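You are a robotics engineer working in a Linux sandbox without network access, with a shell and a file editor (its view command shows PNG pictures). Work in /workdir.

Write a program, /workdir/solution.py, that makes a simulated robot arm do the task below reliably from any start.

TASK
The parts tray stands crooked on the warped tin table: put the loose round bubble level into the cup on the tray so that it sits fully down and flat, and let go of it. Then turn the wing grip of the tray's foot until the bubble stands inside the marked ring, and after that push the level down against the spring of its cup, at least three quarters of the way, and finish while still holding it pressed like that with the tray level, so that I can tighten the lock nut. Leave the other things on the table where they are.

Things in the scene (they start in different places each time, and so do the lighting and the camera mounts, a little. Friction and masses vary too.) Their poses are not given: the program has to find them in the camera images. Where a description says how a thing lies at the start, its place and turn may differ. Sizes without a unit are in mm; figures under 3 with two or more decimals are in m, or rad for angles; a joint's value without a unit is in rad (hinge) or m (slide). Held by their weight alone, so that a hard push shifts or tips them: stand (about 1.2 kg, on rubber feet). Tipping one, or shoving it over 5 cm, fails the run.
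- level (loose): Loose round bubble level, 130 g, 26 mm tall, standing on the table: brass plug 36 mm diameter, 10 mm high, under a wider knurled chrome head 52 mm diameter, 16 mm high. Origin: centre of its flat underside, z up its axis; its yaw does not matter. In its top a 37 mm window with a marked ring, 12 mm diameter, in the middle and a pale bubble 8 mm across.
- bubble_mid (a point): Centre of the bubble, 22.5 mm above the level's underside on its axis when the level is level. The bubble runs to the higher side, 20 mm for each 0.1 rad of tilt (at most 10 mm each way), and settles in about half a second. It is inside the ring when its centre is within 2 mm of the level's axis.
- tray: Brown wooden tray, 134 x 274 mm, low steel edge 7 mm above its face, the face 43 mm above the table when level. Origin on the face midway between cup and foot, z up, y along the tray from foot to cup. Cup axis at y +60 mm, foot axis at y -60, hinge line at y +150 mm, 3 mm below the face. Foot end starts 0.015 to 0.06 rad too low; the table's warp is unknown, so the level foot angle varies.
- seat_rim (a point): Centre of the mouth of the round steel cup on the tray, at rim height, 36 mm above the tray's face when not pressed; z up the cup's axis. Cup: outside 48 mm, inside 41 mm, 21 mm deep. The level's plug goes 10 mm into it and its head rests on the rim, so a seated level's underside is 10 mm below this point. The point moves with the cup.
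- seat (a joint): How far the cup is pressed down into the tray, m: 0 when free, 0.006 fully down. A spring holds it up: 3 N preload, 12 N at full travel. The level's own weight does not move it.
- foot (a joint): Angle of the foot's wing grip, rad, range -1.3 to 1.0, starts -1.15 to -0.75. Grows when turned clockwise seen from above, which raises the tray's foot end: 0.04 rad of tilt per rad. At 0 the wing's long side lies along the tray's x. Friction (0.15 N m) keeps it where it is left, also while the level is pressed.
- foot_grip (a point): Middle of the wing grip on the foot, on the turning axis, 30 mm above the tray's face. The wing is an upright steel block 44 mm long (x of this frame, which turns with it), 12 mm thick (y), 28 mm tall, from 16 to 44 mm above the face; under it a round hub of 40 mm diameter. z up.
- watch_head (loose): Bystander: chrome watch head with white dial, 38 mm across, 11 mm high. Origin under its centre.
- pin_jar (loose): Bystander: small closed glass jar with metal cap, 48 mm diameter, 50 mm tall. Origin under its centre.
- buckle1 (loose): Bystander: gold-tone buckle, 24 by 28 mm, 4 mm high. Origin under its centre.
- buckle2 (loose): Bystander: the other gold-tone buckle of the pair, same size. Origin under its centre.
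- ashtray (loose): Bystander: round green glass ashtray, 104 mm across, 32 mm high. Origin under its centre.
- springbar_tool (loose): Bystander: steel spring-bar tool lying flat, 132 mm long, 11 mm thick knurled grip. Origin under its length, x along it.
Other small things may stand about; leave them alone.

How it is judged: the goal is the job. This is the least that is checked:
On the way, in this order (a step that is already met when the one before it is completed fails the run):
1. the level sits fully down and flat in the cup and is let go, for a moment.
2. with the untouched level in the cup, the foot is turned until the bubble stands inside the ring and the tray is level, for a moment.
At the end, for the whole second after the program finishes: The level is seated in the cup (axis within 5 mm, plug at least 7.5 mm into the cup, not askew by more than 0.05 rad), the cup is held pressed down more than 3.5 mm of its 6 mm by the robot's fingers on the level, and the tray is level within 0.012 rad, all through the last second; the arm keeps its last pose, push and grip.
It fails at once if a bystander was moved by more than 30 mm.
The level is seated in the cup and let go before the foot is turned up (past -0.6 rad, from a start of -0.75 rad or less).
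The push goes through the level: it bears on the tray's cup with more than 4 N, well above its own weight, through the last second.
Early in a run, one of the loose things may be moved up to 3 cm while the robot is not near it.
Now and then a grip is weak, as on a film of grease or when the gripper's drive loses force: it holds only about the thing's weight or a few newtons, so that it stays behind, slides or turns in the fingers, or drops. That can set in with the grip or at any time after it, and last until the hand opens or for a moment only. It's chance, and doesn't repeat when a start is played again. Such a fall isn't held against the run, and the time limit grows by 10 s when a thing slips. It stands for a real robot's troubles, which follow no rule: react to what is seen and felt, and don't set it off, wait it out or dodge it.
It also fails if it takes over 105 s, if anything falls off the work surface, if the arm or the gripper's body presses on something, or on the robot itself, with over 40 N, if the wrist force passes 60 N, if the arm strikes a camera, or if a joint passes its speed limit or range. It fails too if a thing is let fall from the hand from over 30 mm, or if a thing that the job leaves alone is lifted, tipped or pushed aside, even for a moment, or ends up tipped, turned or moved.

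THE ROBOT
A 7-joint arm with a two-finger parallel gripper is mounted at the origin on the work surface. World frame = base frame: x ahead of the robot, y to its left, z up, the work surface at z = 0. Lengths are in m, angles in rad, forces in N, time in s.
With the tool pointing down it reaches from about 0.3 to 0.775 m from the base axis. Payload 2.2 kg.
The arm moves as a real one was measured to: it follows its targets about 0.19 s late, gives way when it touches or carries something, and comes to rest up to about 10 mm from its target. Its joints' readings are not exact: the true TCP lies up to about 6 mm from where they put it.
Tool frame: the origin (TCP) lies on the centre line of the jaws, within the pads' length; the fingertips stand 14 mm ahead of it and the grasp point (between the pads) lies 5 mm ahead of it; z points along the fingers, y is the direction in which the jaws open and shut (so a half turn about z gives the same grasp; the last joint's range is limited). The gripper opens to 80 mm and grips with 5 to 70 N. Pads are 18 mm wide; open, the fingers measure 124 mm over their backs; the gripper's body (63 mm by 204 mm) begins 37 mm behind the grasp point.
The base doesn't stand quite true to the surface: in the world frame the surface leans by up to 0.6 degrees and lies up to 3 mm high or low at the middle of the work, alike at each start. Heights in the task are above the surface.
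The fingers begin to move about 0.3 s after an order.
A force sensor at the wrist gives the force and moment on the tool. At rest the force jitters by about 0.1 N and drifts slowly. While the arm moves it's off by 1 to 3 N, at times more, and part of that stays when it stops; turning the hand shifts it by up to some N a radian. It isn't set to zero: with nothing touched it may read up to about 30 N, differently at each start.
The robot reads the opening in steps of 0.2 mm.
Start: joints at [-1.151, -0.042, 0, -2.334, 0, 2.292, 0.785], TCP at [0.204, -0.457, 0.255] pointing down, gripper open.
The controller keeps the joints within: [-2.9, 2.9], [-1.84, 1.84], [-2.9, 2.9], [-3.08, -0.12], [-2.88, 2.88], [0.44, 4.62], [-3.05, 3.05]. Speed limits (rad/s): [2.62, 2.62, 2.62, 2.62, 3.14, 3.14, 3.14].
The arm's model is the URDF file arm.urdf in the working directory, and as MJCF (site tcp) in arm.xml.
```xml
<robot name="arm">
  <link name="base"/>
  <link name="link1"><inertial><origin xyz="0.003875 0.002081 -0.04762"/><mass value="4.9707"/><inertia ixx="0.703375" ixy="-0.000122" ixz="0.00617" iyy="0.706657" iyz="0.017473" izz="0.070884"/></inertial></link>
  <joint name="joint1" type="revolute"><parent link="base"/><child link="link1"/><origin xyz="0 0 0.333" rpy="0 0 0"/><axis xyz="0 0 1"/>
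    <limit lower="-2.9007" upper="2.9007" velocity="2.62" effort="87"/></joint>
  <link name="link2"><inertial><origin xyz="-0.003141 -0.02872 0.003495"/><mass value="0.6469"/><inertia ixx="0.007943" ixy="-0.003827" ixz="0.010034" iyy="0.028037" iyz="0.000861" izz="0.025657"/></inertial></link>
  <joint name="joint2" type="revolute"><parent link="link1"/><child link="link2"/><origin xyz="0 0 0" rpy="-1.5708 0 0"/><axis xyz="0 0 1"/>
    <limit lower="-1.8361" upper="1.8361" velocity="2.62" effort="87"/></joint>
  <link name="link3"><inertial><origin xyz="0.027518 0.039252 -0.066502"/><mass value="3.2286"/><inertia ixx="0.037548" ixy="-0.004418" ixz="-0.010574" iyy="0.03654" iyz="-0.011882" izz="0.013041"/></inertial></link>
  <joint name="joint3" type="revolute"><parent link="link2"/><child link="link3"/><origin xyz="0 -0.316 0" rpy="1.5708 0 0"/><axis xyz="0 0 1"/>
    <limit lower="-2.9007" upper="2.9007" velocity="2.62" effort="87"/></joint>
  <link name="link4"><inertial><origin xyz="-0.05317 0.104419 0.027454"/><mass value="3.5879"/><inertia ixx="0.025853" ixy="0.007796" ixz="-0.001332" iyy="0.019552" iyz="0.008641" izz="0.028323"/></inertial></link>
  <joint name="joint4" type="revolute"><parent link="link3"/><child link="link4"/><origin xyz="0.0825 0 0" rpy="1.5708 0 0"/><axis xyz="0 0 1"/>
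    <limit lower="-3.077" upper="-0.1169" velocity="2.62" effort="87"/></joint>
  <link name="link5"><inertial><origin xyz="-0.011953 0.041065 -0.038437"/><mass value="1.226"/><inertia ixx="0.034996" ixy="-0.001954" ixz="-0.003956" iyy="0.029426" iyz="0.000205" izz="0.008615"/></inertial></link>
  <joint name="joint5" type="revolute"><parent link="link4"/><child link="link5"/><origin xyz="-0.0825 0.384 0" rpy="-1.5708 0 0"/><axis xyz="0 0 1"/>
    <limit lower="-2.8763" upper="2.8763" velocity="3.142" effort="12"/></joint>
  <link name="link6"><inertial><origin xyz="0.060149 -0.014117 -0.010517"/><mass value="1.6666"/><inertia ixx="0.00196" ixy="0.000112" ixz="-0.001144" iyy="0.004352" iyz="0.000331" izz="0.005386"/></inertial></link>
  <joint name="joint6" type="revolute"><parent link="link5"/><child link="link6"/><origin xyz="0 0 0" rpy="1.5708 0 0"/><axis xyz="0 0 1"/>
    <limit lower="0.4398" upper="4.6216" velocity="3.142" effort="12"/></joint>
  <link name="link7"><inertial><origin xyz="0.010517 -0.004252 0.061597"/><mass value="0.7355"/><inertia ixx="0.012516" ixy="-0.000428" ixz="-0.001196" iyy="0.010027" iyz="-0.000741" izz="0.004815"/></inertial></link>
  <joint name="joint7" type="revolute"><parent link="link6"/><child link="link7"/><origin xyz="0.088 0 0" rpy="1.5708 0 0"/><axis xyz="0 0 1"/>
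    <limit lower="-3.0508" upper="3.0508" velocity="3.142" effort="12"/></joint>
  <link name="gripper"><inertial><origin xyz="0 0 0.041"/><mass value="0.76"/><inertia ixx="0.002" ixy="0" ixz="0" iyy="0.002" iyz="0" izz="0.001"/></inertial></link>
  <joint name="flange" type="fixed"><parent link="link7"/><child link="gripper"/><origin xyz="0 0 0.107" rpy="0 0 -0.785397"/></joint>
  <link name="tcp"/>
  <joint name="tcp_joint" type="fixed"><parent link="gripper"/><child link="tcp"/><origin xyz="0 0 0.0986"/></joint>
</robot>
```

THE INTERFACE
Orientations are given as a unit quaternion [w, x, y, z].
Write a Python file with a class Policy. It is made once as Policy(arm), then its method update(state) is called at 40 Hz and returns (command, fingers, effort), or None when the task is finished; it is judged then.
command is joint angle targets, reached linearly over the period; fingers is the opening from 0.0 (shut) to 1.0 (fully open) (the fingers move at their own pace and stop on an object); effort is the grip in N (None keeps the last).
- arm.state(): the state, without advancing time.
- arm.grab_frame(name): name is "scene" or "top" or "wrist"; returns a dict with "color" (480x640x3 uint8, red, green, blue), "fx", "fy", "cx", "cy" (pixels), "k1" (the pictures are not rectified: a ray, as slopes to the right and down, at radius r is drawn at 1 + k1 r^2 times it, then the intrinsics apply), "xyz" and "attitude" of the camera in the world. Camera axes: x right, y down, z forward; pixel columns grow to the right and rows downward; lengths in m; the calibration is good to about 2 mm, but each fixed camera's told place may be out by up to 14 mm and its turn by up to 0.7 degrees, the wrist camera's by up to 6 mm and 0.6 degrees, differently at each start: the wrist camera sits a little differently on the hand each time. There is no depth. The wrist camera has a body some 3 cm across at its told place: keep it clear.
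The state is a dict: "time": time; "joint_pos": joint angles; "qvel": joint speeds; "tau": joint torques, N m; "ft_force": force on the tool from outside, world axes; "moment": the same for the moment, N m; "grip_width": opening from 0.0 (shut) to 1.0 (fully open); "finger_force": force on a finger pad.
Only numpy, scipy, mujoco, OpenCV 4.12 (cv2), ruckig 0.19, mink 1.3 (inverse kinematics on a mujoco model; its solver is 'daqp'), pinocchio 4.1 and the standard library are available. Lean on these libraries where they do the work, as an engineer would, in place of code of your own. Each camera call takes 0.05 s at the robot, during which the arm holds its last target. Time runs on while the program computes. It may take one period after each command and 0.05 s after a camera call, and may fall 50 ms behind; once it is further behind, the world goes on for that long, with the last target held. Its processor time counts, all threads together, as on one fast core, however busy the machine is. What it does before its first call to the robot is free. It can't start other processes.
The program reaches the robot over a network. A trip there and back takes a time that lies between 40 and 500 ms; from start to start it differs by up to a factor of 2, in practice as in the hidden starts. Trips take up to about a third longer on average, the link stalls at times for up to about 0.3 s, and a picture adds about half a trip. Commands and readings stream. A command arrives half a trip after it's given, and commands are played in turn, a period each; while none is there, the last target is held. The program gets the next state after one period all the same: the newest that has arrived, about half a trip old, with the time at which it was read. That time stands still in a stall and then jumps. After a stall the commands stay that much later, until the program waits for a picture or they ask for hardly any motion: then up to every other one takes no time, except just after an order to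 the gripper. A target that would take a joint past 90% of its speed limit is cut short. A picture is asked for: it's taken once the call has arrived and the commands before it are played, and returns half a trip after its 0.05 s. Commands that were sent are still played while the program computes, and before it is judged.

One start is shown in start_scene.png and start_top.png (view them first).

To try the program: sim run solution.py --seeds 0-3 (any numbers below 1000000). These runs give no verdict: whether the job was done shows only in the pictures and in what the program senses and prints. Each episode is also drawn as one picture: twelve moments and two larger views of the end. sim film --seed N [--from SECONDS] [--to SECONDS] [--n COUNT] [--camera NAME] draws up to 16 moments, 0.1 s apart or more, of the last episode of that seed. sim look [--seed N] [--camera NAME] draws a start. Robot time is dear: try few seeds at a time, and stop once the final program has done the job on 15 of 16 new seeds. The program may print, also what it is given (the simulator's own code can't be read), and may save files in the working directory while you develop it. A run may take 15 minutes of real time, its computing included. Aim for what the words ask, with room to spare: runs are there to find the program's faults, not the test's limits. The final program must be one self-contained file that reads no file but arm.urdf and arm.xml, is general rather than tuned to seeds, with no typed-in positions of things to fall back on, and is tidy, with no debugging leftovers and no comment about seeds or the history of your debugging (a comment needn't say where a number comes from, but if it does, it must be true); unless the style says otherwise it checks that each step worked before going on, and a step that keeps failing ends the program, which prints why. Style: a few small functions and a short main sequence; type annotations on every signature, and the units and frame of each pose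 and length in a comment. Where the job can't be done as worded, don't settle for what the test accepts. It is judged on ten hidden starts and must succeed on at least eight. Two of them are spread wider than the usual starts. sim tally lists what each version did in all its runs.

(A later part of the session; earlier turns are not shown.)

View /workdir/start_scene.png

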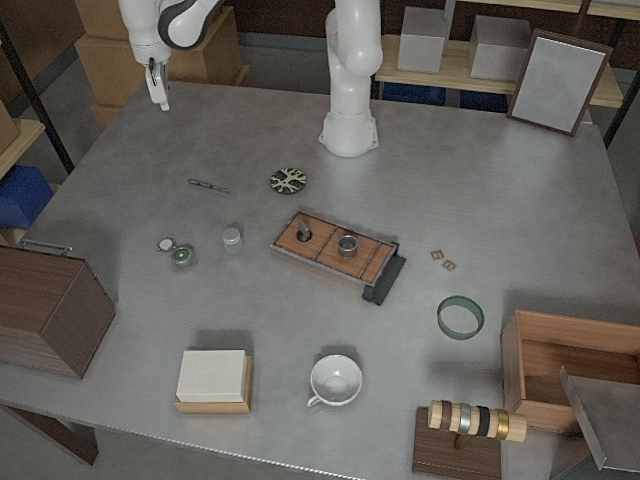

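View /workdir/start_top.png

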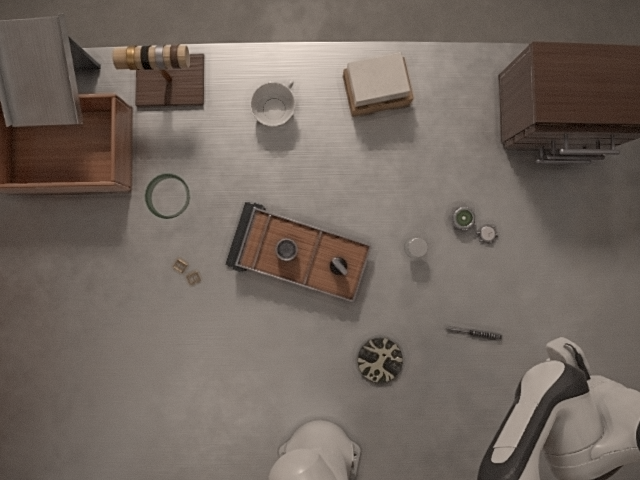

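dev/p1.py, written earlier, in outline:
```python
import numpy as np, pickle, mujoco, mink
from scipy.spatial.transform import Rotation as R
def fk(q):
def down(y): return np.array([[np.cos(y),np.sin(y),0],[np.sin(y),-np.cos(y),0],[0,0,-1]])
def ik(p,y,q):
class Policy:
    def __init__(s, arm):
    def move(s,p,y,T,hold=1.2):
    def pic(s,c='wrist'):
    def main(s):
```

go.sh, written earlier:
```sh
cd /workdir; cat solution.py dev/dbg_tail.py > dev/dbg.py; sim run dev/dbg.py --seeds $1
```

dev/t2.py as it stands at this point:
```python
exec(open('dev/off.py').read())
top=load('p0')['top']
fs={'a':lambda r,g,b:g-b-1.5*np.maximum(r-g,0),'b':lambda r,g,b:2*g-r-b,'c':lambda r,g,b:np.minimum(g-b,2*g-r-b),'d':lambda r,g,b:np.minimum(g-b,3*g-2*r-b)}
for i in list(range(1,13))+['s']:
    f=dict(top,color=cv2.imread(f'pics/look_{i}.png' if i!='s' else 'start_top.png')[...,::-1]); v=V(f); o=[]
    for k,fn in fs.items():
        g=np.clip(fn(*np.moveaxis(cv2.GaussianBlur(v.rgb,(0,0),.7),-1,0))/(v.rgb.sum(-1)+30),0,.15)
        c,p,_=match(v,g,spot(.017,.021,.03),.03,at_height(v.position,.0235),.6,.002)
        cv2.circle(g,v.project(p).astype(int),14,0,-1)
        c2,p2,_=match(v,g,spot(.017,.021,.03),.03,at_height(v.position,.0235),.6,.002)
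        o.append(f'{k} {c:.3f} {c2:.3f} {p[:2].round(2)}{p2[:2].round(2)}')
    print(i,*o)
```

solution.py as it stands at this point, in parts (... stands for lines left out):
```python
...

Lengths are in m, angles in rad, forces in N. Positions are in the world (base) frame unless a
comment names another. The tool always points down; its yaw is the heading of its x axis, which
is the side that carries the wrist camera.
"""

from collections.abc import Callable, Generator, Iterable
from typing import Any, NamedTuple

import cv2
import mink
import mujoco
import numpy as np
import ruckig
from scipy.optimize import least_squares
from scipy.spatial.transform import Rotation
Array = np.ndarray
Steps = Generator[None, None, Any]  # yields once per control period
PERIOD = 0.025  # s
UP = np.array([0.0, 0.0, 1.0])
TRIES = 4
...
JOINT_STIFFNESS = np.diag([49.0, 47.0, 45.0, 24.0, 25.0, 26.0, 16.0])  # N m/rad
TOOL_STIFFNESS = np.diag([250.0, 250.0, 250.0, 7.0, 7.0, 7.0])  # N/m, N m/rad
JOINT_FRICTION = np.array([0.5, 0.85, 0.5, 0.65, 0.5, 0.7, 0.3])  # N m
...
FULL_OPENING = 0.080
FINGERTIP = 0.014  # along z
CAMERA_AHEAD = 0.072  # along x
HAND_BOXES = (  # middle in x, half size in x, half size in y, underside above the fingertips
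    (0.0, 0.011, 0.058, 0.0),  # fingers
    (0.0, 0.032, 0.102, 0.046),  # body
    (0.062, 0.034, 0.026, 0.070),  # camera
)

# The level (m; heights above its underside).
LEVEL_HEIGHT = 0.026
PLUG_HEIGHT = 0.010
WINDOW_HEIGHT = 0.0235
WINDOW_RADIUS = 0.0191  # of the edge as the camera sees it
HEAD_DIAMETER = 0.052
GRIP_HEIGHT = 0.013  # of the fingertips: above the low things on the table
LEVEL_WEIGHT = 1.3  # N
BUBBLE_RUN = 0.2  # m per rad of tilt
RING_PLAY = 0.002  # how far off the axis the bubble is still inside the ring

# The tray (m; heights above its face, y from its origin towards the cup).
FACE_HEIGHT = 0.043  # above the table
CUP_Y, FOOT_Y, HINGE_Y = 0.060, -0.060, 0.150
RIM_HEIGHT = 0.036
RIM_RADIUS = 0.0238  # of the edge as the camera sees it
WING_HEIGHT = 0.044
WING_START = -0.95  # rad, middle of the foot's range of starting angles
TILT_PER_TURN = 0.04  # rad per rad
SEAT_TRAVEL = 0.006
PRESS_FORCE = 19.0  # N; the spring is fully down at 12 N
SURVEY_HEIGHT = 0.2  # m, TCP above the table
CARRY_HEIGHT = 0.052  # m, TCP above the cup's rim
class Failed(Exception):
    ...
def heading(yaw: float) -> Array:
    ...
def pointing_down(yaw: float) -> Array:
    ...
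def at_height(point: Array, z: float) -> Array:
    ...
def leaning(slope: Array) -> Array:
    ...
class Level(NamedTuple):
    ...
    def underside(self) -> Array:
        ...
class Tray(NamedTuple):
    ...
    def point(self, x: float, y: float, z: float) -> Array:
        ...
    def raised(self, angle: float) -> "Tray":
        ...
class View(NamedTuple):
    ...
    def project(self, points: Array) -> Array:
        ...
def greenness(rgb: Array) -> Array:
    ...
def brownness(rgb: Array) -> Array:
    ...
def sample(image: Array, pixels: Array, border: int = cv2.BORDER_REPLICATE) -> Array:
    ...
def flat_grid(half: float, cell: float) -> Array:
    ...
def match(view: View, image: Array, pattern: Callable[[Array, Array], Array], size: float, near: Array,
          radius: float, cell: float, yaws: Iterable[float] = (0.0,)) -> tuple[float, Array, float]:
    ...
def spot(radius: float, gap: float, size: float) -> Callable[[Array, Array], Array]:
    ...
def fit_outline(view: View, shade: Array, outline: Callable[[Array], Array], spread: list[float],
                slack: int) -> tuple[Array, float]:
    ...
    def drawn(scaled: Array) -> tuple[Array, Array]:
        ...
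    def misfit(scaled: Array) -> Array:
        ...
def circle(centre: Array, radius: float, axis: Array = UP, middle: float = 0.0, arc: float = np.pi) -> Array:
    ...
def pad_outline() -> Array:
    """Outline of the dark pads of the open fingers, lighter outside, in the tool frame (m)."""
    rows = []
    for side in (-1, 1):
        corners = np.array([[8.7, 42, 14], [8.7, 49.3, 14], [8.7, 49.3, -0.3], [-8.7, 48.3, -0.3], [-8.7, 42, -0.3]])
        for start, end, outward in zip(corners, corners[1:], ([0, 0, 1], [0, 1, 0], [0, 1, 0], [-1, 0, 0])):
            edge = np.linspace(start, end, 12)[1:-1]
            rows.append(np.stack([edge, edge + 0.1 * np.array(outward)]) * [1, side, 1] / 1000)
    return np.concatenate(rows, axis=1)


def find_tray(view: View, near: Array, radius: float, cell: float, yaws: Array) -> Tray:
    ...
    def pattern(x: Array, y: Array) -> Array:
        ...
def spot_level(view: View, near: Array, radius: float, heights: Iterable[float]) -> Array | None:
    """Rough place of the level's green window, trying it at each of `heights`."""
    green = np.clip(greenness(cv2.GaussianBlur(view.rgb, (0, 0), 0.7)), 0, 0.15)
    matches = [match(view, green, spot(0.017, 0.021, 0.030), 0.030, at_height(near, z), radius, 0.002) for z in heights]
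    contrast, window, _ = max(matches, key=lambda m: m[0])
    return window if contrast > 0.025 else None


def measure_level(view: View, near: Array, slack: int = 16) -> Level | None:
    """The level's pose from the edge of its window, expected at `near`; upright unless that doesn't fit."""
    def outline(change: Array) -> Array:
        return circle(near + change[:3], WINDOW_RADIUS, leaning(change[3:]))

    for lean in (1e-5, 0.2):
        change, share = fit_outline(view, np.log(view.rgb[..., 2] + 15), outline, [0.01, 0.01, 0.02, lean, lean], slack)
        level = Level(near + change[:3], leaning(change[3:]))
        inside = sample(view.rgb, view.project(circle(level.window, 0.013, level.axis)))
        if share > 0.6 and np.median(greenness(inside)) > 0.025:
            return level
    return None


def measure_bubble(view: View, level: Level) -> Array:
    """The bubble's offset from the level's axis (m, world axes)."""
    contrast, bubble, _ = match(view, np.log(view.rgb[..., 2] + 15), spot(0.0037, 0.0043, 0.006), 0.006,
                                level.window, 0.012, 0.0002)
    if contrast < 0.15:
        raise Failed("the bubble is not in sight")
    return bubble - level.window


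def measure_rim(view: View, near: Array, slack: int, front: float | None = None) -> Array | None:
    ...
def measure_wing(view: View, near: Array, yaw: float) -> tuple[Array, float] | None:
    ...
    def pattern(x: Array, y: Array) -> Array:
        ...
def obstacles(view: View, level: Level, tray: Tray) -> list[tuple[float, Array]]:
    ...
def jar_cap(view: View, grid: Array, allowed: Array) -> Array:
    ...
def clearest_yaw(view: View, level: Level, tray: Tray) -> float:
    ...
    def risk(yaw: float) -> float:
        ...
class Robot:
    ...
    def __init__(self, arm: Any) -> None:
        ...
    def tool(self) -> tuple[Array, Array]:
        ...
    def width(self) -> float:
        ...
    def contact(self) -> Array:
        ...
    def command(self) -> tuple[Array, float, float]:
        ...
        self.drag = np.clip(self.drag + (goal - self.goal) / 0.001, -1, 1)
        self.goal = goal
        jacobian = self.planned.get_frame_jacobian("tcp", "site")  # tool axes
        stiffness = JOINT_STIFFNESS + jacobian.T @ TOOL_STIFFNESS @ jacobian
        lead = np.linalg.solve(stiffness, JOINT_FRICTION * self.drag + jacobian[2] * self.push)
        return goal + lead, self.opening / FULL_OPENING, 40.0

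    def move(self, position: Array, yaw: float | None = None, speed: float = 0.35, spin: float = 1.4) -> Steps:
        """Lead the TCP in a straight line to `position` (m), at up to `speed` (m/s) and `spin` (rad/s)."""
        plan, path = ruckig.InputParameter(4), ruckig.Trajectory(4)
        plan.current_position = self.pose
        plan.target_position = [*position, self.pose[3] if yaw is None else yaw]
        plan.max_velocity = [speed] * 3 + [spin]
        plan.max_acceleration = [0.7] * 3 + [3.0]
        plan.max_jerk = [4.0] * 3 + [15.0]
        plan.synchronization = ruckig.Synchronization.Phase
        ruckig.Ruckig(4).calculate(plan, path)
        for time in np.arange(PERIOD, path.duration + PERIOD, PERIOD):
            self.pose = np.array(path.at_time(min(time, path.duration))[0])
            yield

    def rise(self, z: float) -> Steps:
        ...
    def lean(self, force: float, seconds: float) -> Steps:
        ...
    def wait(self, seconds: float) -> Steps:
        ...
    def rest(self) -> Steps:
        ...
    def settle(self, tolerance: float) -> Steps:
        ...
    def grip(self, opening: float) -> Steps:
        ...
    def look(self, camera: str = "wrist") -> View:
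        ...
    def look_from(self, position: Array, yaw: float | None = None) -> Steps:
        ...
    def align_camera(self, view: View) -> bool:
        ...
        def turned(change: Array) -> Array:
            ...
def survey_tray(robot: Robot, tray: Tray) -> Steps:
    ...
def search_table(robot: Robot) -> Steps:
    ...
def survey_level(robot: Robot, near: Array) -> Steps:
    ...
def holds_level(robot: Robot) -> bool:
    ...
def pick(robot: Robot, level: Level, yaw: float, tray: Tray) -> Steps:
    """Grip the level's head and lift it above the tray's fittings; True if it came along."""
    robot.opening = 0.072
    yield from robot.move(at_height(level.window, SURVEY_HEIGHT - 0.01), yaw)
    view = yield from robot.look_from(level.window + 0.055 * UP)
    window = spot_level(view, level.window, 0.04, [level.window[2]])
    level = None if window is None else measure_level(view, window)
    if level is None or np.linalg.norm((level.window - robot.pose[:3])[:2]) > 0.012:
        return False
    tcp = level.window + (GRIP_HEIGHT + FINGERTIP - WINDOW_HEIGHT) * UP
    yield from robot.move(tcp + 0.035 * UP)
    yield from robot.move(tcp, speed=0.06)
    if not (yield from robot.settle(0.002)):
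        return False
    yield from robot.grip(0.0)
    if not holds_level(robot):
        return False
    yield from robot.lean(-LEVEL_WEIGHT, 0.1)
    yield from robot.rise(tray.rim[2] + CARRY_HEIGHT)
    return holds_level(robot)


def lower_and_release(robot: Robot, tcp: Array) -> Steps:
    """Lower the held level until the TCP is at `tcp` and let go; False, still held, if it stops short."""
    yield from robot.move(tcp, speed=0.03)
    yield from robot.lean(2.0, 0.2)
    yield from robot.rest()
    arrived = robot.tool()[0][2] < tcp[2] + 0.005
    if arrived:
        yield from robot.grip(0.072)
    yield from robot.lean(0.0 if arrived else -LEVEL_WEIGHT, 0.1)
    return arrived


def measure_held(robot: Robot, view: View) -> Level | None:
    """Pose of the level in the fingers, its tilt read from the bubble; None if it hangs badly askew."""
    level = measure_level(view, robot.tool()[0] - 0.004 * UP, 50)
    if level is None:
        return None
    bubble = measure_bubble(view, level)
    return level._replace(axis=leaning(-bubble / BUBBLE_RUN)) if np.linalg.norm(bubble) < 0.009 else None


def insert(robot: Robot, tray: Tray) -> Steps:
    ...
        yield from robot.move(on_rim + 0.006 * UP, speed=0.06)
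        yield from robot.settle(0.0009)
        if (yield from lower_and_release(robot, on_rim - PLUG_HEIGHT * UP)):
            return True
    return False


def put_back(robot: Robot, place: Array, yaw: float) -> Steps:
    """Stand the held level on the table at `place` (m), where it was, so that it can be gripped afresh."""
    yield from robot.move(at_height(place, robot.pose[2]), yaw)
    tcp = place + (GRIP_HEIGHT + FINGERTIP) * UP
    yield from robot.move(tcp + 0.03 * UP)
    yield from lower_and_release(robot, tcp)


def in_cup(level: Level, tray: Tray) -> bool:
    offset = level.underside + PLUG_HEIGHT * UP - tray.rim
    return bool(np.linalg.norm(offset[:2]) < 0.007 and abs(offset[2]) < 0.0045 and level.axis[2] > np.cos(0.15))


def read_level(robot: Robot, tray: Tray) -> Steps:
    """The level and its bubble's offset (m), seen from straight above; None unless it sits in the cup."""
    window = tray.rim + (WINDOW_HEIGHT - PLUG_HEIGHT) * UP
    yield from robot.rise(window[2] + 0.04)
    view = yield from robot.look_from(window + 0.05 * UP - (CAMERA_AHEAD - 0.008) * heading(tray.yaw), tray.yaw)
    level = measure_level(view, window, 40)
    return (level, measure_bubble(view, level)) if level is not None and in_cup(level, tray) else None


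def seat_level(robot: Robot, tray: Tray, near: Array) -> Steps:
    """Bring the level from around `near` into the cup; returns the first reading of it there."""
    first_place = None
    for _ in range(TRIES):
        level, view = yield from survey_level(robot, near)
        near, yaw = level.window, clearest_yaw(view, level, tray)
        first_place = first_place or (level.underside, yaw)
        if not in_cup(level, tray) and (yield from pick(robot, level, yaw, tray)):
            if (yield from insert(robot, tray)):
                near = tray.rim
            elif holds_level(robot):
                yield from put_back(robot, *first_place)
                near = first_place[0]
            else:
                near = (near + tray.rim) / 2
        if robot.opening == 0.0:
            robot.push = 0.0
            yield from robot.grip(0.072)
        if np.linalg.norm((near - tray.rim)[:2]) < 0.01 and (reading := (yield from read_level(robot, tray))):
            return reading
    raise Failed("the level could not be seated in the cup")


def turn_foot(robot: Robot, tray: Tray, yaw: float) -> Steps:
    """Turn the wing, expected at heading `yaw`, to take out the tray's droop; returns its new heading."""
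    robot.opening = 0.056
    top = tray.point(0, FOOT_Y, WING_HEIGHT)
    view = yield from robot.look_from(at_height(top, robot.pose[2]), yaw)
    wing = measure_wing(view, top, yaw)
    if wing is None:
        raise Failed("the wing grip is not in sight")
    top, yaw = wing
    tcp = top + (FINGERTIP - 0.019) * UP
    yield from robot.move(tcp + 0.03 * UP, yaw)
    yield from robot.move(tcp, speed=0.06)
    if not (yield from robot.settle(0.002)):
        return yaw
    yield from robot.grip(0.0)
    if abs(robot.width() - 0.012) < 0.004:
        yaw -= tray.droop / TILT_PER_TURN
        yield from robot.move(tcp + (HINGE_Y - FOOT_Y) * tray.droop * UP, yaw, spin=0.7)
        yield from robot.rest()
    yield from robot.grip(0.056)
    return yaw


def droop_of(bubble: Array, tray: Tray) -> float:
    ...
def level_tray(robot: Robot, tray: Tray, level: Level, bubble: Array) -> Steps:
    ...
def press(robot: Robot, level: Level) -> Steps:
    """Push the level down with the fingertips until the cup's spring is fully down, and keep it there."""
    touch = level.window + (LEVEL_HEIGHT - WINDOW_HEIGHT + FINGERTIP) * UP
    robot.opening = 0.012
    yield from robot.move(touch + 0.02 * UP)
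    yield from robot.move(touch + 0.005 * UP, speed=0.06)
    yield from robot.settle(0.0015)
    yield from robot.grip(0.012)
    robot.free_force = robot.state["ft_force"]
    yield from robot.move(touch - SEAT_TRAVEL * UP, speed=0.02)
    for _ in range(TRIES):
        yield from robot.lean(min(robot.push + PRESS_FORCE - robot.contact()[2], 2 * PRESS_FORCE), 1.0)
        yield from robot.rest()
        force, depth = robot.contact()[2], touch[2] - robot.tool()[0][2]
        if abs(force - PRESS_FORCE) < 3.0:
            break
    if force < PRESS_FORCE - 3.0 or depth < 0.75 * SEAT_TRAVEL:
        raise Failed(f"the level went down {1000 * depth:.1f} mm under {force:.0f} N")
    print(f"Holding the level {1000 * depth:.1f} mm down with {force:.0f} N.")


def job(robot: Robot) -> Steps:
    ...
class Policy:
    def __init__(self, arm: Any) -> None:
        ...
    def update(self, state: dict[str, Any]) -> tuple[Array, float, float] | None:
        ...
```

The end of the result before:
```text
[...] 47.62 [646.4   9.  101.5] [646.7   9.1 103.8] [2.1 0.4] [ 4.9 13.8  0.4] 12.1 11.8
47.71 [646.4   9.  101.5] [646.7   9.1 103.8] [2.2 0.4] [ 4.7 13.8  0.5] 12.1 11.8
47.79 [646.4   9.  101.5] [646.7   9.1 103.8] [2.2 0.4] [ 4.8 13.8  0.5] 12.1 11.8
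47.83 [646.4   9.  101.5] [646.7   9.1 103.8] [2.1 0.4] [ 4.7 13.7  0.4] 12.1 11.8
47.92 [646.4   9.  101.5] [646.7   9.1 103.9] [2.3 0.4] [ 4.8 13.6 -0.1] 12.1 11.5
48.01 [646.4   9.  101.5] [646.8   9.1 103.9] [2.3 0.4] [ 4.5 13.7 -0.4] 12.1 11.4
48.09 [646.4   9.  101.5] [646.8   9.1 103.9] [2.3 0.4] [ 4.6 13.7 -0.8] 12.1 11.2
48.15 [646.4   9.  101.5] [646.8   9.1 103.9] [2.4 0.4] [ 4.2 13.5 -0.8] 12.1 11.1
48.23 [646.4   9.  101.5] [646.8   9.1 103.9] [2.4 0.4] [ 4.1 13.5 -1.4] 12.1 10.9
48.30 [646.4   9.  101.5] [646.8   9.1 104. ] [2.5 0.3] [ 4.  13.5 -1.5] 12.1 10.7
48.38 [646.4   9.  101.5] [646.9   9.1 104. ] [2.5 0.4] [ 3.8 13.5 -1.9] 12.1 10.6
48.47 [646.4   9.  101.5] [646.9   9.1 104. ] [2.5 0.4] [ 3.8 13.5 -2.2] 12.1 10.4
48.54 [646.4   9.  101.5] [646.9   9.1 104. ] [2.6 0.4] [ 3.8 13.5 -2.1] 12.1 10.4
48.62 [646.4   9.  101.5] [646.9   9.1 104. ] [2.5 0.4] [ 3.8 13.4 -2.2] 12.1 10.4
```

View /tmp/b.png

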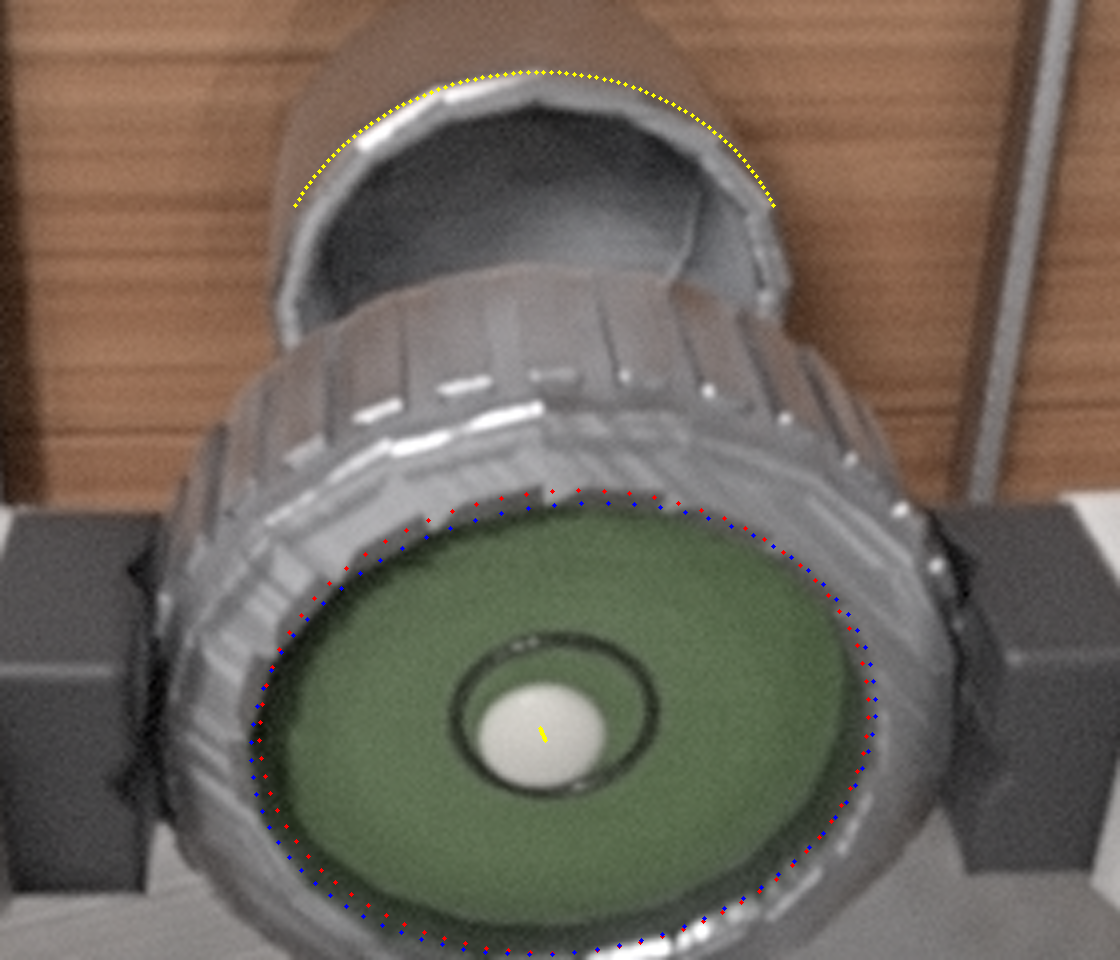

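```bash
cd /workdir; python - <<'E'
s=open('solution.py').read()
s=s.replace("[[8.7, 42, 14], [8.7, 49.3, 14], [8.7, 49.3, -0.3], [-8.7, 48.3, -0.3], [-8.7, 42, -0.3]]","[[8.7, 42, 12], [8.7, 49.3, 12], [8.7, 49.3, -2.3], [-8.7, 48.3, -2.3], [-8.7, 42, -2.3]]")
s=s.replace("WINDOW_HEIGHT = 0.0235","WINDOW_HEIGHT = 0.0223")
open('solution.py','w').write(s)
E
cat > dev/t3.py <<'E'
exec(open('dev/off.py').read())
def ring(view,L,R=.006):
    sh=np.log(view.rgb[...,1]+15); top=np.percentile(sample(sh,view.project(circle(L.window,.009,L.axis))),60); sh=np.minimum(sh,np.float32(top))
    def o(c):
        return np.concatenate([circle(L.window+c[:3],R+.0004+c[3],L.axis),circle(L.window+c[:3],R-.0004-c[3],L.axis)[0]+np.array([0,-1])[:,None,None]*(circle(np.zeros(3),1e-4,L.axis)[0])],1)
    c,s=fit_outline(view,sh,o,[.004,.004,.006,.0003],16); return (L.window+c[:3]),c[3]*1e3,s
np.set_printoptions(precision=1)
l,fr=load('p2'); 
sys.path.insert(0,'dev'); from p1 import fk
w=fr[2]; p,Rt=fk(w['st']['joint_pos']); Rc=Rt.T@V(w).rotation; t=Rt.T@(w['xyz']-p)
for i in (3,4,5,7,8,9,10,11):
    p,Rt=fk(fr[i]['st']['joint_pos']); v=V(fr[i])._replace(position=p+Rt@(t+np.array([5.26,6.2,.75])/1e3),rotation=Rt@Rotation.from_rotvec([.27,-.43,1.69],degrees=True).as_matrix()@Rc)
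    L=measure_level(v,np.array([.552,-.347,.025])); r=ring(v,L); T=np.array([552.12,-347.03,24.86]); D=np.linalg.norm(T-v.position*1e3)
    print(i,L.window*1e3-T,r[0]*1e3-T,'%.2f %.2f'%r[1:],'scale %.3f %.3f'%(D/np.linalg.norm(L.window-v.position)/1e3,D/np.linalg.norm(r[0]-v.position)/1e3))
l,fr,ev=load('run_17992183780')
for i,n in ((3,[575,-217,20]),(4,[575,-217,20]),(5,[646,6,125]),(6,[646,6,88]),(8,[646,8,91])):
    v=View(**fr[i][0]); v=v._replace(rgb=v.rgb.astype(np.float32),position=v.position+.002*UP); L=measure_level(v,np.array(n)/1e3,40); r=ring(v,L._replace(axis=UP)); print(i,L.window*1e3,r[0]*1e3,r[1:],fk(fr[i][1]['joint_pos'])[0]*1e3)
E
python dev/t3.py
```

```text
3 [-0.4 -0.5 -0.1] [0.4 0.6 1.3] 0.57 1.00 scale 0.999 1.005
4 [ 0.  -0.3  1.8] [-0.2  1.2  2.8] 0.14 1.00 scale 1.010 1.019
5 [0.1 0.1 2.9] [-0.3  1.7  3. ] 0.19 1.00 scale 1.017 1.021
7 [-0.5  0.9 -0.3] [ 0.1 -0.2  3. ] 0.18 1.00 scale 0.997 1.019
8 [-0.2  0.   1.5] [1.7 1.7 2.4] 0.14 1.00 scale 1.008 1.024
9 [0.5 0.6 2.8] [0.4 2.7 2.7] 0.24 1.00 scale 1.013 1.019
10 [-0.4 -0.6  0.5] [ 0.1 -0.8  3.2] 0.22 1.00 scale 1.003 1.019
11 [-0.8  0.4 -1.1] [0.  1.4 0.4] 0.60 1.00 scale 0.996 1.002
3 [ 575.4 -216.9   19.9] [ 585.  -210.8   17.4] (np.float64(0.9056722308899345), 0.45625) [ 569.8 -228.   201.6]
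4 [ 576.  -216.9   23.1] [ 575.3 -220.    25.7] (np.float64(0.1471409234725697), 1.0) [ 576.3 -218.    72.3]
5 [648.2   6.9 129.7] [650.5   7.  129.3] (np.float64(0.08379821708452434), 0.975) [648.2   7.6 130.1]
6 [645.8   7.3  89.3] [646.4   7.4  92.7] (np.float64(0.04273758017511829), 0.825) [584.5  26.  138.4]
8 [646.4   9.   93. ] [647.1   9.1  96.2] (np.float64(0.052979269816444616), 1.0) [586.   26.  138.7]
```

```bash
cd /workdir; python - <<'E'
s=open('solution.py').read()
def rep(a,b):
    global s
    assert s.count(a)==1,a
    s=s.replace(a,b)
def between(a,b,new):
    global s
    i=s.index(a); j=s.index(b); s=s[:i]+new+s[j:]
rep("HEAD_DIAMETER = 0.052\n","RING_RADIUS = 0.00612  # of the middle of the line\nHEAD_DIAMETER = 0.052\n")
between("def measure_level(","def measure_bubble(",'''def fit_window(view: View, near: Array, lean: float, slack: int) -> tuple[Level, float]:
    """The level's pose from the edge of its window, and the share of it found; `lean` is the tilt expected."""
    change, share = fit_outline(view, np.log(view.rgb[..., 2] + 15),
                                lambda c: circle(near + c[:3], WINDOW_RADIUS, leaning(c[3:])),
                                [0.01, 0.01, 0.02, lean, lean], slack)
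    return Level(near + change[:3], leaning(change[3:])), share


def fit_ring(view: View, level: Level) -> Level | None:
    """The pose refined on both sides of the thin marked ring, which has no parallax against the bubble."""
    def outline(change: Array) -> Array:
        centre, half_line = level.window + change[:3], 0.0005 + change[3]
        inner = circle(centre, RING_RADIUS - half_line, level.axis)
        inner[1] = 2 * inner[0] - inner[1]
        return np.concatenate([circle(centre, RING_RADIUS + half_line, level.axis), inner], axis=1)

    shade = np.log(view.rgb[..., 1] + 15)
    liquid = np.percentile(sample(shade, view.project(circle(level.window, 0.009, level.axis))), 60)
    change, share = fit_outline(view, np.minimum(shade, np.float32(liquid)), outline, [0.004, 0.004, 0.006, 0.0003], 16)
    return level._replace(window=level.window + change[:3]) if share > 0.5 else None


def measure_level(view: View, near: Array, slack: int = 16) -> Level | None:
    """The pose of the level whose window is expected at `near`; upright unless it clearly leans."""
    level, share = fit_window(view, near, 1e-5, slack)
    if share < 0.7:
        leant, leant_share = fit_window(view, near, 0.2, slack)
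        if leant_share > share and leant.axis[2] < np.cos(0.15):
            level, share = leant, leant_share
    inside = sample(view.rgb, view.project(circle(level.window, 0.013, level.axis)))
    if share < 0.35 or np.median(greenness(inside)) < 0.025:
        return None
    ring_resolved = np.linalg.norm(level.window - view.position) < 0.16
    return fit_ring(view, level) if ring_resolved else level


''')
between("def measure_held(","def put_back(",'''def carry(robot: Robot, position: Array, yaw: float) -> Steps:
    """Move the held level; returns None, or where the TCP was when the level left the fingers."""
    lost_at = None
    for _ in chain(robot.rise(position[2]), robot.move(position, yaw), robot.rest()):
        if lost_at is None and not holds_level(robot):
            lost_at = robot.tool()[0]
        yield
    return lost_at


def insert(robot: Robot, tray: Tray) -> Steps:
    """Put the held level into the cup and let go; returns where it went, or None if it is still held."""
    for attempt in range(3):
        lost_at = yield from carry(robot, tray.rim + (CARRY_HEIGHT + 0.005 * attempt) * UP, tray.yaw)
        if lost_at is not None:
            return lost_at
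        view, tcp = robot.look(), robot.tool()[0]
        level = measure_level(view, tcp - 0.005 * UP, 50)
        rim = measure_rim(view, tray.rim, 24, tray.yaw)
        if level is None or rim is None:
            continue
        if np.linalg.norm(measure_bubble(view, level)) > 0.009:  # it hangs askew
            break
        on_rim = tcp + rim - level.underside
        yield from robot.move(on_rim + 0.006 * UP, speed=0.06)
        yield from robot.settle(0.0009)
        if (yield from lower_and_release(robot, on_rim - PLUG_HEIGHT * UP)):
            return rim
    return None


''')
between("def seat_level(","def turn_foot(",'''def seat_level(robot: Robot, tray: Tray, near: Array) -> Steps:
    """Bring the level from around `near` into the cup; returns the first reading of it there."""
    start = None
    for _ in range(TRIES):
        level, view = yield from survey_level(robot, near)
        near, yaw = level.window, clearest_yaw(view, level, tray)
        start = start or (level.underside, yaw)
        if not in_cup(level, tray) and (yield from pick(robot, level, yaw, tray)):
            near = yield from insert(robot, tray)
            if near is None:
                near = yield from put_back(robot, *start)
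        if robot.opening == 0.0:
            robot.push = 0.0
            yield from robot.grip(0.072)
        if np.linalg.norm((near - tray.rim)[:2]) < 0.015 and (reading := (yield from read_level(robot, tray))):
            return reading
    raise Failed("the level could not be seated in the cup")


''')
between("def put_back(","def in_cup(",'''def put_back(robot: Robot, place: Array, yaw: float) -> Steps:
    """Stand the held level on the table at `place` (m) so that it can be gripped afresh; returns the place."""
    yield from carry(robot, at_height(place, robot.pose[2]), yaw)
    tcp = place + (GRIP_HEIGHT + FINGERTIP) * UP
    yield from robot.move(tcp + 0.03 * UP)
    yield from lower_and_release(robot, tcp)
    return place


''')
rep("from typing import","from itertools import chain\nfrom typing import")
rep('''    yield from robot.rise(tray.rim[2] + CARRY_HEIGHT)
    return holds_level(robot)''','''    yield from robot.rise(tray.rim[2] + CARRY_HEIGHT)
    yield from robot.wait(robot.trip)
    return holds_level(robot)''')
rep("yield from robot.lean(2.0, 0.2)","yield from robot.lean(1.0, 0.2)")
rep("spin: float = 1.4","spin: float = 1.7")
rep("[0.7] * 3 + [3.0]","[0.7] * 3 + [3.5]")
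rep('''    for _ in range(TRIES):
        yield from robot.lean(min(robot.push + PRESS_FORCE - robot.contact()[2], 2 * PRESS_FORCE), 1.0)
''','''    force = 0.0
    for _ in range(TRIES):
        yield from robot.lean(min(robot.push + PRESS_FORCE - force, 1.5 * PRESS_FORCE), 1.0)
''')
open('solution.py','w').write(s)
E
bash dev/go.sh 1-4
```

```text
seed 1: ran (48.66 s, 0.6 s of it while the program computed)
  peaks (forces smoothed over 0.04 s; joint_speed as a share of its limit): {'wrist_N': 24.65, 'joint_speed': 0.49}
  printed:
      0.3 find_tray T[635.  183.4  79. ] yaw 0.29 droop 0.000 [0.792]
      0.3 spot_level [ 546.  -304.1   22.3] [0.055]
      1.0 align [ 3.4 -4.9  1.8] [0.81] trip 0.23
      4.5 find_tray T[649.6 164.3  79. ] yaw 0.35 droop 0.000 [0.662]
      4.5 measure_rim [650.2 164.4  76. ] [1.0]
      7.5 spot_level [ 552.  -346.1   22.3] [0.059, 0.055, 0.047, 0.038, 0.03]
      7.5 measure_level L[ 552.8 -347.9   21. ] ax[0. 0.] [1.0]
      7.5 jar_cap [ 416.8 -435.9   50. ]
      7.5 clearest_yaw 0.338 []
     10.5 spot_level [ 550.8 -345.9   21. ] [0.071]
     10.5 measure_level L[ 551.2 -346.7   20.7] ax[0. 0.] [0.88, 0.99]
     13.8 settle -> True tcp [ 550.8 -346.5   25.1] err [-0.4  0.1 -0.3] F [ 0.2  0.1 -0.4] w 72.1
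     14.9 grip -> None tcp [ 550.8 -346.6   25. ] err [-0.5  0.  -0.4] F [ 0.1  0.3 -0.3] w 50.5
     16.2 pick -> True tcp [ 556.7 -350.5  124.4] err [ 5.5 -3.8 -3.6] F [-0.7 -0.2 -1. ] w 50.5
     19.4 measure_level L[653.  163.7 125.7] ax[-0.  0.] [0.88, 0.88]
     19.4 measure_rim [649.8 162.4  76. ] [0.93]
     19.4 measure_bubble [-1.6 -2.   0. ] [0.643]
     22.5 settle -> True tcp [647.9 161.6 107.1] err [-0.1 -0.2  0.2] F [0.2 0.3 0.1] w 50.5
     25.0 grip -> None tcp [646.2 162.   88.4] err [-1.8  0.2 -2.5] F [0.1 0.3 1.7] w 72.1
     25.1 lower_and_release -> True tcp [646.2 162.   88.4] err [-1.8  0.2 -2.5] F [0.1 0.4 1.7] w 72.1
     25.1 insert -> [649.8 162.4  76. ] tcp [646.2 162.   88.4] err [-1.8  0.2 -2.5] F [0.1 0.4 1.7] w 72.1
     27.6 measure_level L[648.7 163.2  89.9] ax[ 0. -0.] [1.0, 0.88]
     27.6 measure_bubble [-3.  8.  0.] [0.604]
     30.1 measure_wing ([688.   48.8  78.9], 1.278) [0.426, 0.431]
     32.2 settle -> True tcp [687.6  48.7  73.9] err [-0.4 -0.2  0. ] F [ 0.  -0.3  0.1] w 56.0
     33.5 grip -> None tcp [687.8  48.9  74.1] err [-0.2  0.1  0.2] F [-2.5  0.6  2.1] w 11.9
     37.5 grip -> None tcp [687.1  49.   82.5] err [-0.9  0.2 -0.3] F [ 0.7 -0.7  0. ] w 56.0
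     37.5 turn_foot -> 0.210 tcp [687.1  49.   82.5] err [-0.9  0.2 -0.3] F [ 0.7 -0.7  0. ] w 56.0
     40.2 measure_level L[649.1 164.6  94. ] ax[0. 0.] [1.0, 0.99]
     40.2 measure_bubble [-0.4  0.4  0. ] [0.637]
     42.2 settle -> True tcp [648.5 163.2 116.4] err [-0.5 -1.4 -0.3] F [-0.1  0.   0.1] w 12.1
     43.1 grip -> None tcp [648.7 163.2 116.6] err [-0.3 -1.3 -0.1] F [-0.  -0.1  0.2] w 12.1
    Holding the level 6.9 mm down with 21 N.
     46.9 press -> None tcp [648.3 163.4 104.8] err [-0.7 -1.1 -0.9] F [-2.  -0.6 20.5] w 12.1
    data/run_17992186245.pkl
seed 2: ran (45.56 s, 0.86 s of it while the program computed)
  peaks (forces smoothed over 0.04 s; joint_speed as a share of its limit): {'wrist_N': 21.64, 'joint_speed': 0.57}
  printed:
      0.3 find_tray T[521.7  16.7  79. ] yaw -0.27 droop 0.000 [0.793]
      0.3 spot_level [ 656.6 -283.1   22.3] [0.073]
      1.1 align [-2.7 -6.5 -0.7] [0.88] trip 0.24
      4.1 find_tray T[524.5  45.   79. ] yaw -0.25 droop 0.000 [0.833]
      4.1 measure_rim [524.1  41.   77.2] [0.97]
      6.9 spot_level [ 648.6 -289.1   22.3] [0.087, 0.083, 0.073, 0.06, 0.049]
      6.9 measure_level L[ 646.7 -289.9   18.7] ax[-0.  0.] [1.0]
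      6.9 jar_cap [ 516.7 -357.9   50. ]
      6.9 clearest_yaw -0.121 []
      9.8 spot_level [ 644.7 -287.9   18.7] [0.09]
      9.8 measure_level L[ 647.4 -287.6   21.9] ax[-0.  0.] [0.97, 0.99]
     11.9 settle -> True tcp [ 647.8 -287.5   28.4] err [0.4 0.1 1.9] F [0.3 0.3 0.1] w 72.1
     12.9 grip -> None tcp [ 647.9 -287.6   28.6] err [0.5 0.1 2. ] F [ 0.4 -0.  -0.1] w 50.4
     14.3 pick -> True tcp [ 653.  -289.7  134.3] err [ 5.6 -2.1  5.2] F [ 0.6  0.7 -0.9] w 50.4
     17.0 measure_level L[525.8  42.3 123.4] ax[-0.  0.] [0.79, 0.99]
     17.0 measure_rim [525.   40.2  77.2] [0.85]
     17.0 measure_bubble [ 0.2 -0.8  0. ] [0.818]
     19.8 settle -> True tcp [526.2  40.4 111.8] err [ 0.7  0.5 -0.1] F [-0.1  0.4  0.1] w 50.4
     22.4 grip -> None tcp [523.9  40.2  94.7] err [-1.6  0.3 -1.3] F [-0.   0.1  1.6] w 72.1
     22.5 lower_and_release -> True tcp [523.9  40.2  94.7] err [-1.6  0.3 -1.3] F [0.  0.1 1.5] w 72.1
     22.5 insert -> [525.   40.2  77.2] tcp [523.9  40.2  94.7] err [-1.6  0.3 -1.3] F [0.  0.1 1.5] w 72.1
     25.0 measure_level L[524.7  42.1  90.3] ax[-0. -0.] [1.0, 0.85]
     25.0 measure_bubble [2.4 7.8 0. ] [0.717]
     27.5 measure_wing ([492.2 -74.8  80.3], 0.578) [0.437, 0.444]
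     29.7 settle -> True tcp [492.  -75.2  75.6] err [-0.2 -0.4  0.3] F [ 0.3 -0.1  0.1] w 56.0
     31.1 grip -> None tcp [492.2 -74.7  75.7] err [0.1 0.1 0.4] F [-2.6 -0.3  3.4] w 11.7
     35.1 grip -> None tcp [492.3 -74.6  83.7] err [ 0.1  0.2 -0.1] F [ 0.8 -0.3 -0.4] w 56.0
     35.1 turn_foot -> -0.441 tcp [492.3 -74.6  83.7] err [ 0.1  0.2 -0.1] F [ 0.8 -0.3 -0.4] w 56.0
     37.9 measure_level L[525.8  44.1  94. ] ax[-0.  0.] [1.0, 1.0]
     37.9 measure_bubble [0.4 0.6 0. ] [0.773]
     40.5 settle -> True tcp [526.2  42.7 116.8] err [ 0.4 -1.4  0.1] F [-0.  -0.2 -0.3] w 12.1
     41.3 grip -> None tcp [526.2  42.9 116.8] err [ 0.4 -1.2  0.1] F [ 0.1 -0.2 -0.3] w 12.1
    Holding the level 7.3 mm down with 22 N.
     43.6 press -> None tcp [526.   43.2 104.5] err [ 0.2 -0.9 -1.3] F [ 0.2  0.1 21.9] w 12.1
    data/run_17992186156.pkl
seed 3: ran (56.43 s, 0.82 s of it while the program computed)
  peaks (forces smoothed over 0.04 s; joint_speed as a share of its limit): {'wrist_N': 22.19, 'joint_speed': 0.56}
  printed:
      0.2 find_tray T[528.  162.4  79. ] yaw 0.08 droop 0.000 [0.823]
      0.2 spot_level [ 530.7 -299.4   22.3] [0.074]
      0.8 align [0. 0. 0.] [0.53] trip 0.19
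      4.1 align [-0.7 -2.8  3.7] [0.91] trip 0.17
      5.4 find_tray T[532.  172.4  79. ] yaw 0.08 droop 0.000 [0.769]
      5.4 measure_rim [531.8 169.9  78.2] [0.94]
      8.2 spot_level [ 510.7 -291.4   22.3] [0.083, 0.08, 0.068, 0.056, 0.045]
      8.2 measure_level L[ 510.4 -291.6   20.2] ax[-0. -0.] [1.0]
      8.2 jar_cap [ 486.4 -231.6   50. ]
      8.2 clearest_yaw -1.419 []
     11.7 spot_level [ 512.4 -287.6   20.2] [0.078]
     11.7 measure_level L[ 511.3 -290.9   22.1] ax[-0. -0.] [0.9, 0.96]
     13.6 settle -> True tcp [ 510.9 -292.2   27.6] err [-0.4 -1.3  0.8] F [ 0.3 -0.3  0.2] w 72.1
     14.5 grip -> None tcp [ 511.2 -292.3   27.8] err [-0.2 -1.4  1. ] F [0.2 0.1 0.1] w 50.5
     15.8 pick -> True tcp [ 516.4 -294.9  133.6] err [ 5.  -4.1  3.4] F [ 0.4 -0.2 -0.2] w 50.5
     18.6 measure_level L[532.5 170.4 126.3] ax[-0. -0.] [0.76, 1.0]
     18.6 measure_rim [532.9 168.9  78.2] [0.78]
     18.6 measure_bubble [-1.2  0.2  0. ] [0.847]
     21.5 settle -> True tcp [534.6 169.7 111.7] err [ 0.4  0.6 -0.2] F [ 0.   0.6 -0. ] w 50.5
     23.9 grip -> None tcp [532.3 169.1  94.6] err [-2.  -0.  -1.3] F [-0.2  0.4  1.7] w 72.1
     24.0 lower_and_release -> True tcp [532.3 169.2  94.6] err [-2.  -0.  -1.3] F [-0.3  0.5  1.6] w 72.1
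     24.0 insert -> [532.9 168.9  78.2] tcp [532.3 169.2  94.6] err [-2.  -0.  -1.3] F [-0.3  0.5  1.6] w 72.1
     26.3 measure_level L[531.3 170.   90.8] ax[-0.  0.] [1.0, 0.89]
     26.3 measure_bubble [-0.2  8.8  0. ] [0.673]
     28.5 measure_wing ([540.2  49.6  80.9], 1.028) [0.339, 0.338]
     30.5 settle -> True tcp [539.7  49.3  76.3] err [-0.5 -0.3  0.4] F [ 0.2 -0.4 -0.4] w 56.0
     31.7 grip -> None tcp [539.8  49.7  76.4] err [-0.4  0.1  0.5] F [-2.3 -0.7  2.6] w 11.7
     35.6 grip -> None tcp [539.8  51.   85.1] err [-0.5  1.4 -0.1] F [ 0.3 -0.1 -0.2] w 56.0
     35.6 turn_foot -> -0.070 tcp [539.8  51.   85.1] err [-0.5  1.4 -0.1] F [ 0.3 -0.1 -0.2] w 56.0
     38.1 measure_level L[532.  172.8  95.1] ax[-0.  0.] [1.0, 1.0]
     38.1 measure_bubble [0.4 0.8 0. ] [0.731]
     39.9 measure_wing ([541.8  50.2  89.3], -0.070) [0.348, 0.348]
     41.9 settle -> True tcp [540.7  49.1  84.4] err [-1.1 -1.1  0.1] F [ 0.1 -0.2  0.3] w 56.0
     43.1 grip -> None tcp [541.1  50.5  84.7] err [-0.7  0.3  0.4] F [ 0.  -0.6 -0.2] w 11.7
     45.5 grip -> None tcp [541.5  50.6  85.6] err [-0.3  0.4  0.5] F [-0.1  0.1 -0.2] w 56.0
     45.5 turn_foot -> -0.166 tcp [541.5  50.6  85.6] err [-0.3  0.4  0.5] F [-0.1  0.1 -0.2] w 56.0
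     48.1 measure_level L[532.  172.6  95.4] ax[-0.  0.] [1.0, 1.0]
     48.1 measure_bubble [0.6 0.  0. ] [0.715]
     50.4 settle -> True tcp [531.9 172.7 118.8] err [-0.1  0.1  0.6] F [-0.3  0.2  0. ] w 12.1
     51.1 grip -> None tcp [532.  172.6 118.8] err [0.  0.  0.7] F [-0.1 -0.  -0.1] w 12.1
    Holding the level 7.5 mm down with 21 N.
     54.7 press -> None tcp [531.9 172.7 105.7] err [-0.1  0.1 -1.5] F [-1.1  0.6 21.1] w 12.1
    data/run_17992186318.pkl
seed 4: ran (54.91 s, 1.04 s of it while the program computed)
  peaks (forces smoothed over 0.04 s; joint_speed as a share of its limit): {'wrist_N': 24.74, 'joint_speed': 0.54}
  printed:
      0.2 find_tray T[684.8  18.2  79. ] yaw -0.34 droop 0.000 [0.765]
      0.2 spot_level [ 560.7 -310.4   22.3] [0.073]
      0.9 align [-0.8 -0.2 -3.3] [0.76] trip 0.20
      3.9 find_tray T[696.3  17.6  79. ] yaw -0.26 droop 0.000 [0.779]
      3.9 measure_rim [696.1  16.5  76.1] [1.0]
      6.6 spot_level [ 568.7 -302.4   22.3] [0.068, 0.063, 0.055, 0.045, 0.037]
      6.6 measure_level L[ 568.9 -302.8   20.2] ax[-0. -0.] [1.0]
      6.6 jar_cap [ 512.9 -230.8   50. ]
      6.6 clearest_yaw -0.689 []
      9.8 spot_level [ 566.9 -302.8   20.2] [0.073]
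      9.8 measure_level L[ 569.9 -302.7   22.6] ax[-0. -0.] [0.86, 1.0]
     11.8 settle -> True tcp [ 570.2 -303.3   28.6] err [ 0.2 -0.7  1.4] F [ 0.3 -0.1 -0.3] w 72.1
     12.7 grip -> None tcp [ 570.3 -303.4   28.7] err [ 0.4 -0.7  1.4] F [ 0.1  0.1 -0.4] w 50.4
     14.0 pick -> True tcp [ 575.6 -306.   131.1] err [ 5.6 -3.3  3.1] F [ 0.2  0.2 -0.4] w 50.4
     16.5 measure_level L[695.9  18.4 123.9] ax[-0.  0.] [0.62, 0.81, 0.99]
     16.5 measure_rim [695.8  15.4  76.1] [0.94]
     16.5 measure_bubble [-0.8  0.2  0. ] [0.783]
     18.9 settle -> True tcp [697.2  15.1 110.9] err [0.4 0.2 0.1] F [0.4 0.  0.4] w 50.4
     21.4 grip -> None tcp [695.7  15.   92.6] err [-1.1  0.1 -2.3] F [0.1 0.3 2.1] w 72.1
     21.5 lower_and_release -> True tcp [695.7  15.   92.5] err [-1.1  0.  -2.3] F [0.2 0.5 2.1] w 72.1
     21.5 insert -> [695.8  15.4  76.1] tcp [695.7  15.   92.5] err [-1.1  0.  -2.3] F [0.2 0.5 2.1] w 72.1
     24.0 measure_level L[696.1  16.4  88.9] ax[-0. -0.] [1.0, 0.89]
     24.0 measure_bubble [2.8 8.8 0. ] [0.677]
     26.2 measure_wing ([661.  -99.6  78.5], 0.728) [0.367, 0.371]
     28.3 settle -> True tcp [661.2 -99.6  73.6] err [0.2 0.1 0.1] F [ 0.1 -0.5  0. ] w 56.0
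     29.5 grip -> None tcp [661.5 -99.3  73.8] err [0.4 0.4 0.2] F [-2.1 -0.2  1.5] w 11.7
     33.5 grip -> None tcp [660.9 -99.3  82.7] err [-0.1  0.3 -0.5] F [-1.  -0.6 -0.3] w 56.0
     33.5 turn_foot -> -0.425 tcp [660.9 -99.3  82.7] err [-0.1  0.3 -0.5] F [-1.  -0.6 -0.3] w 56.0
     36.3 measure_level L[696.8  18.3  93.7] ax[-0.  0.] [1.0, 1.0]
     36.3 measure_bubble [0.6 0.6 0. ] [0.71]
     38.4 measure_wing ([ 662.3 -100.    87.4], -0.425) [0.349, 0.352]
     40.4 settle -> True tcp [662.2 -98.8  82.2] err [-0.1  1.2 -0.2] F [0.1 0.1 0.3] w 56.0
     41.7 grip -> None tcp [662.3 -99.4  82.5] err [0.1 0.7 0. ] F [-1.2  0.4  0.6] w 11.7
     44.1 grip -> None tcp [662.7 -99.4  83.3] err [0.4 0.6 0.1] F [0.2 0.4 0.1] w 56.0
     44.1 turn_foot -> -0.517 tcp [662.7 -99.4  83.3] err [0.4 0.6 0.1] F [0.2 0.4 0.1] w 56.0
     46.7 measure_level L[697.2  19.   93.8] ax[-0.  0.] [1.0, 1.0]
     46.7 measure_bubble [ 0.4 -0.2  0. ] [0.701]
     48.8 settle -> True tcp [696.6  18.7 116.4] err [-0.5 -0.3 -0. ] F [ 0.4 -0.1 -0. ] w 12.1
     49.6 grip -> None tcp [696.8  18.7 116.6] err [-0.4 -0.3  0.1] F [0.4 0.1 0.1] w 12.1
    Holding the level 7.4 mm down with 20 N.
     53.1 press -> None tcp [696.4  18.7 104.1] err [-0.8 -0.3 -1.4] F [-2.3 -0.1 20.5] w 12.1
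    data/run_17992186322.pkl
seed 1 drawn, picture: /workdir/pics/film_8_1.png
seed 2 drawn, picture: /workdir/pics/film_8_2.png
seed 3 drawn, picture: /workdir/pics/film_8_3.png
seed 4 drawn, picture: /workdir/pics/film_8_4.png
4 run
```

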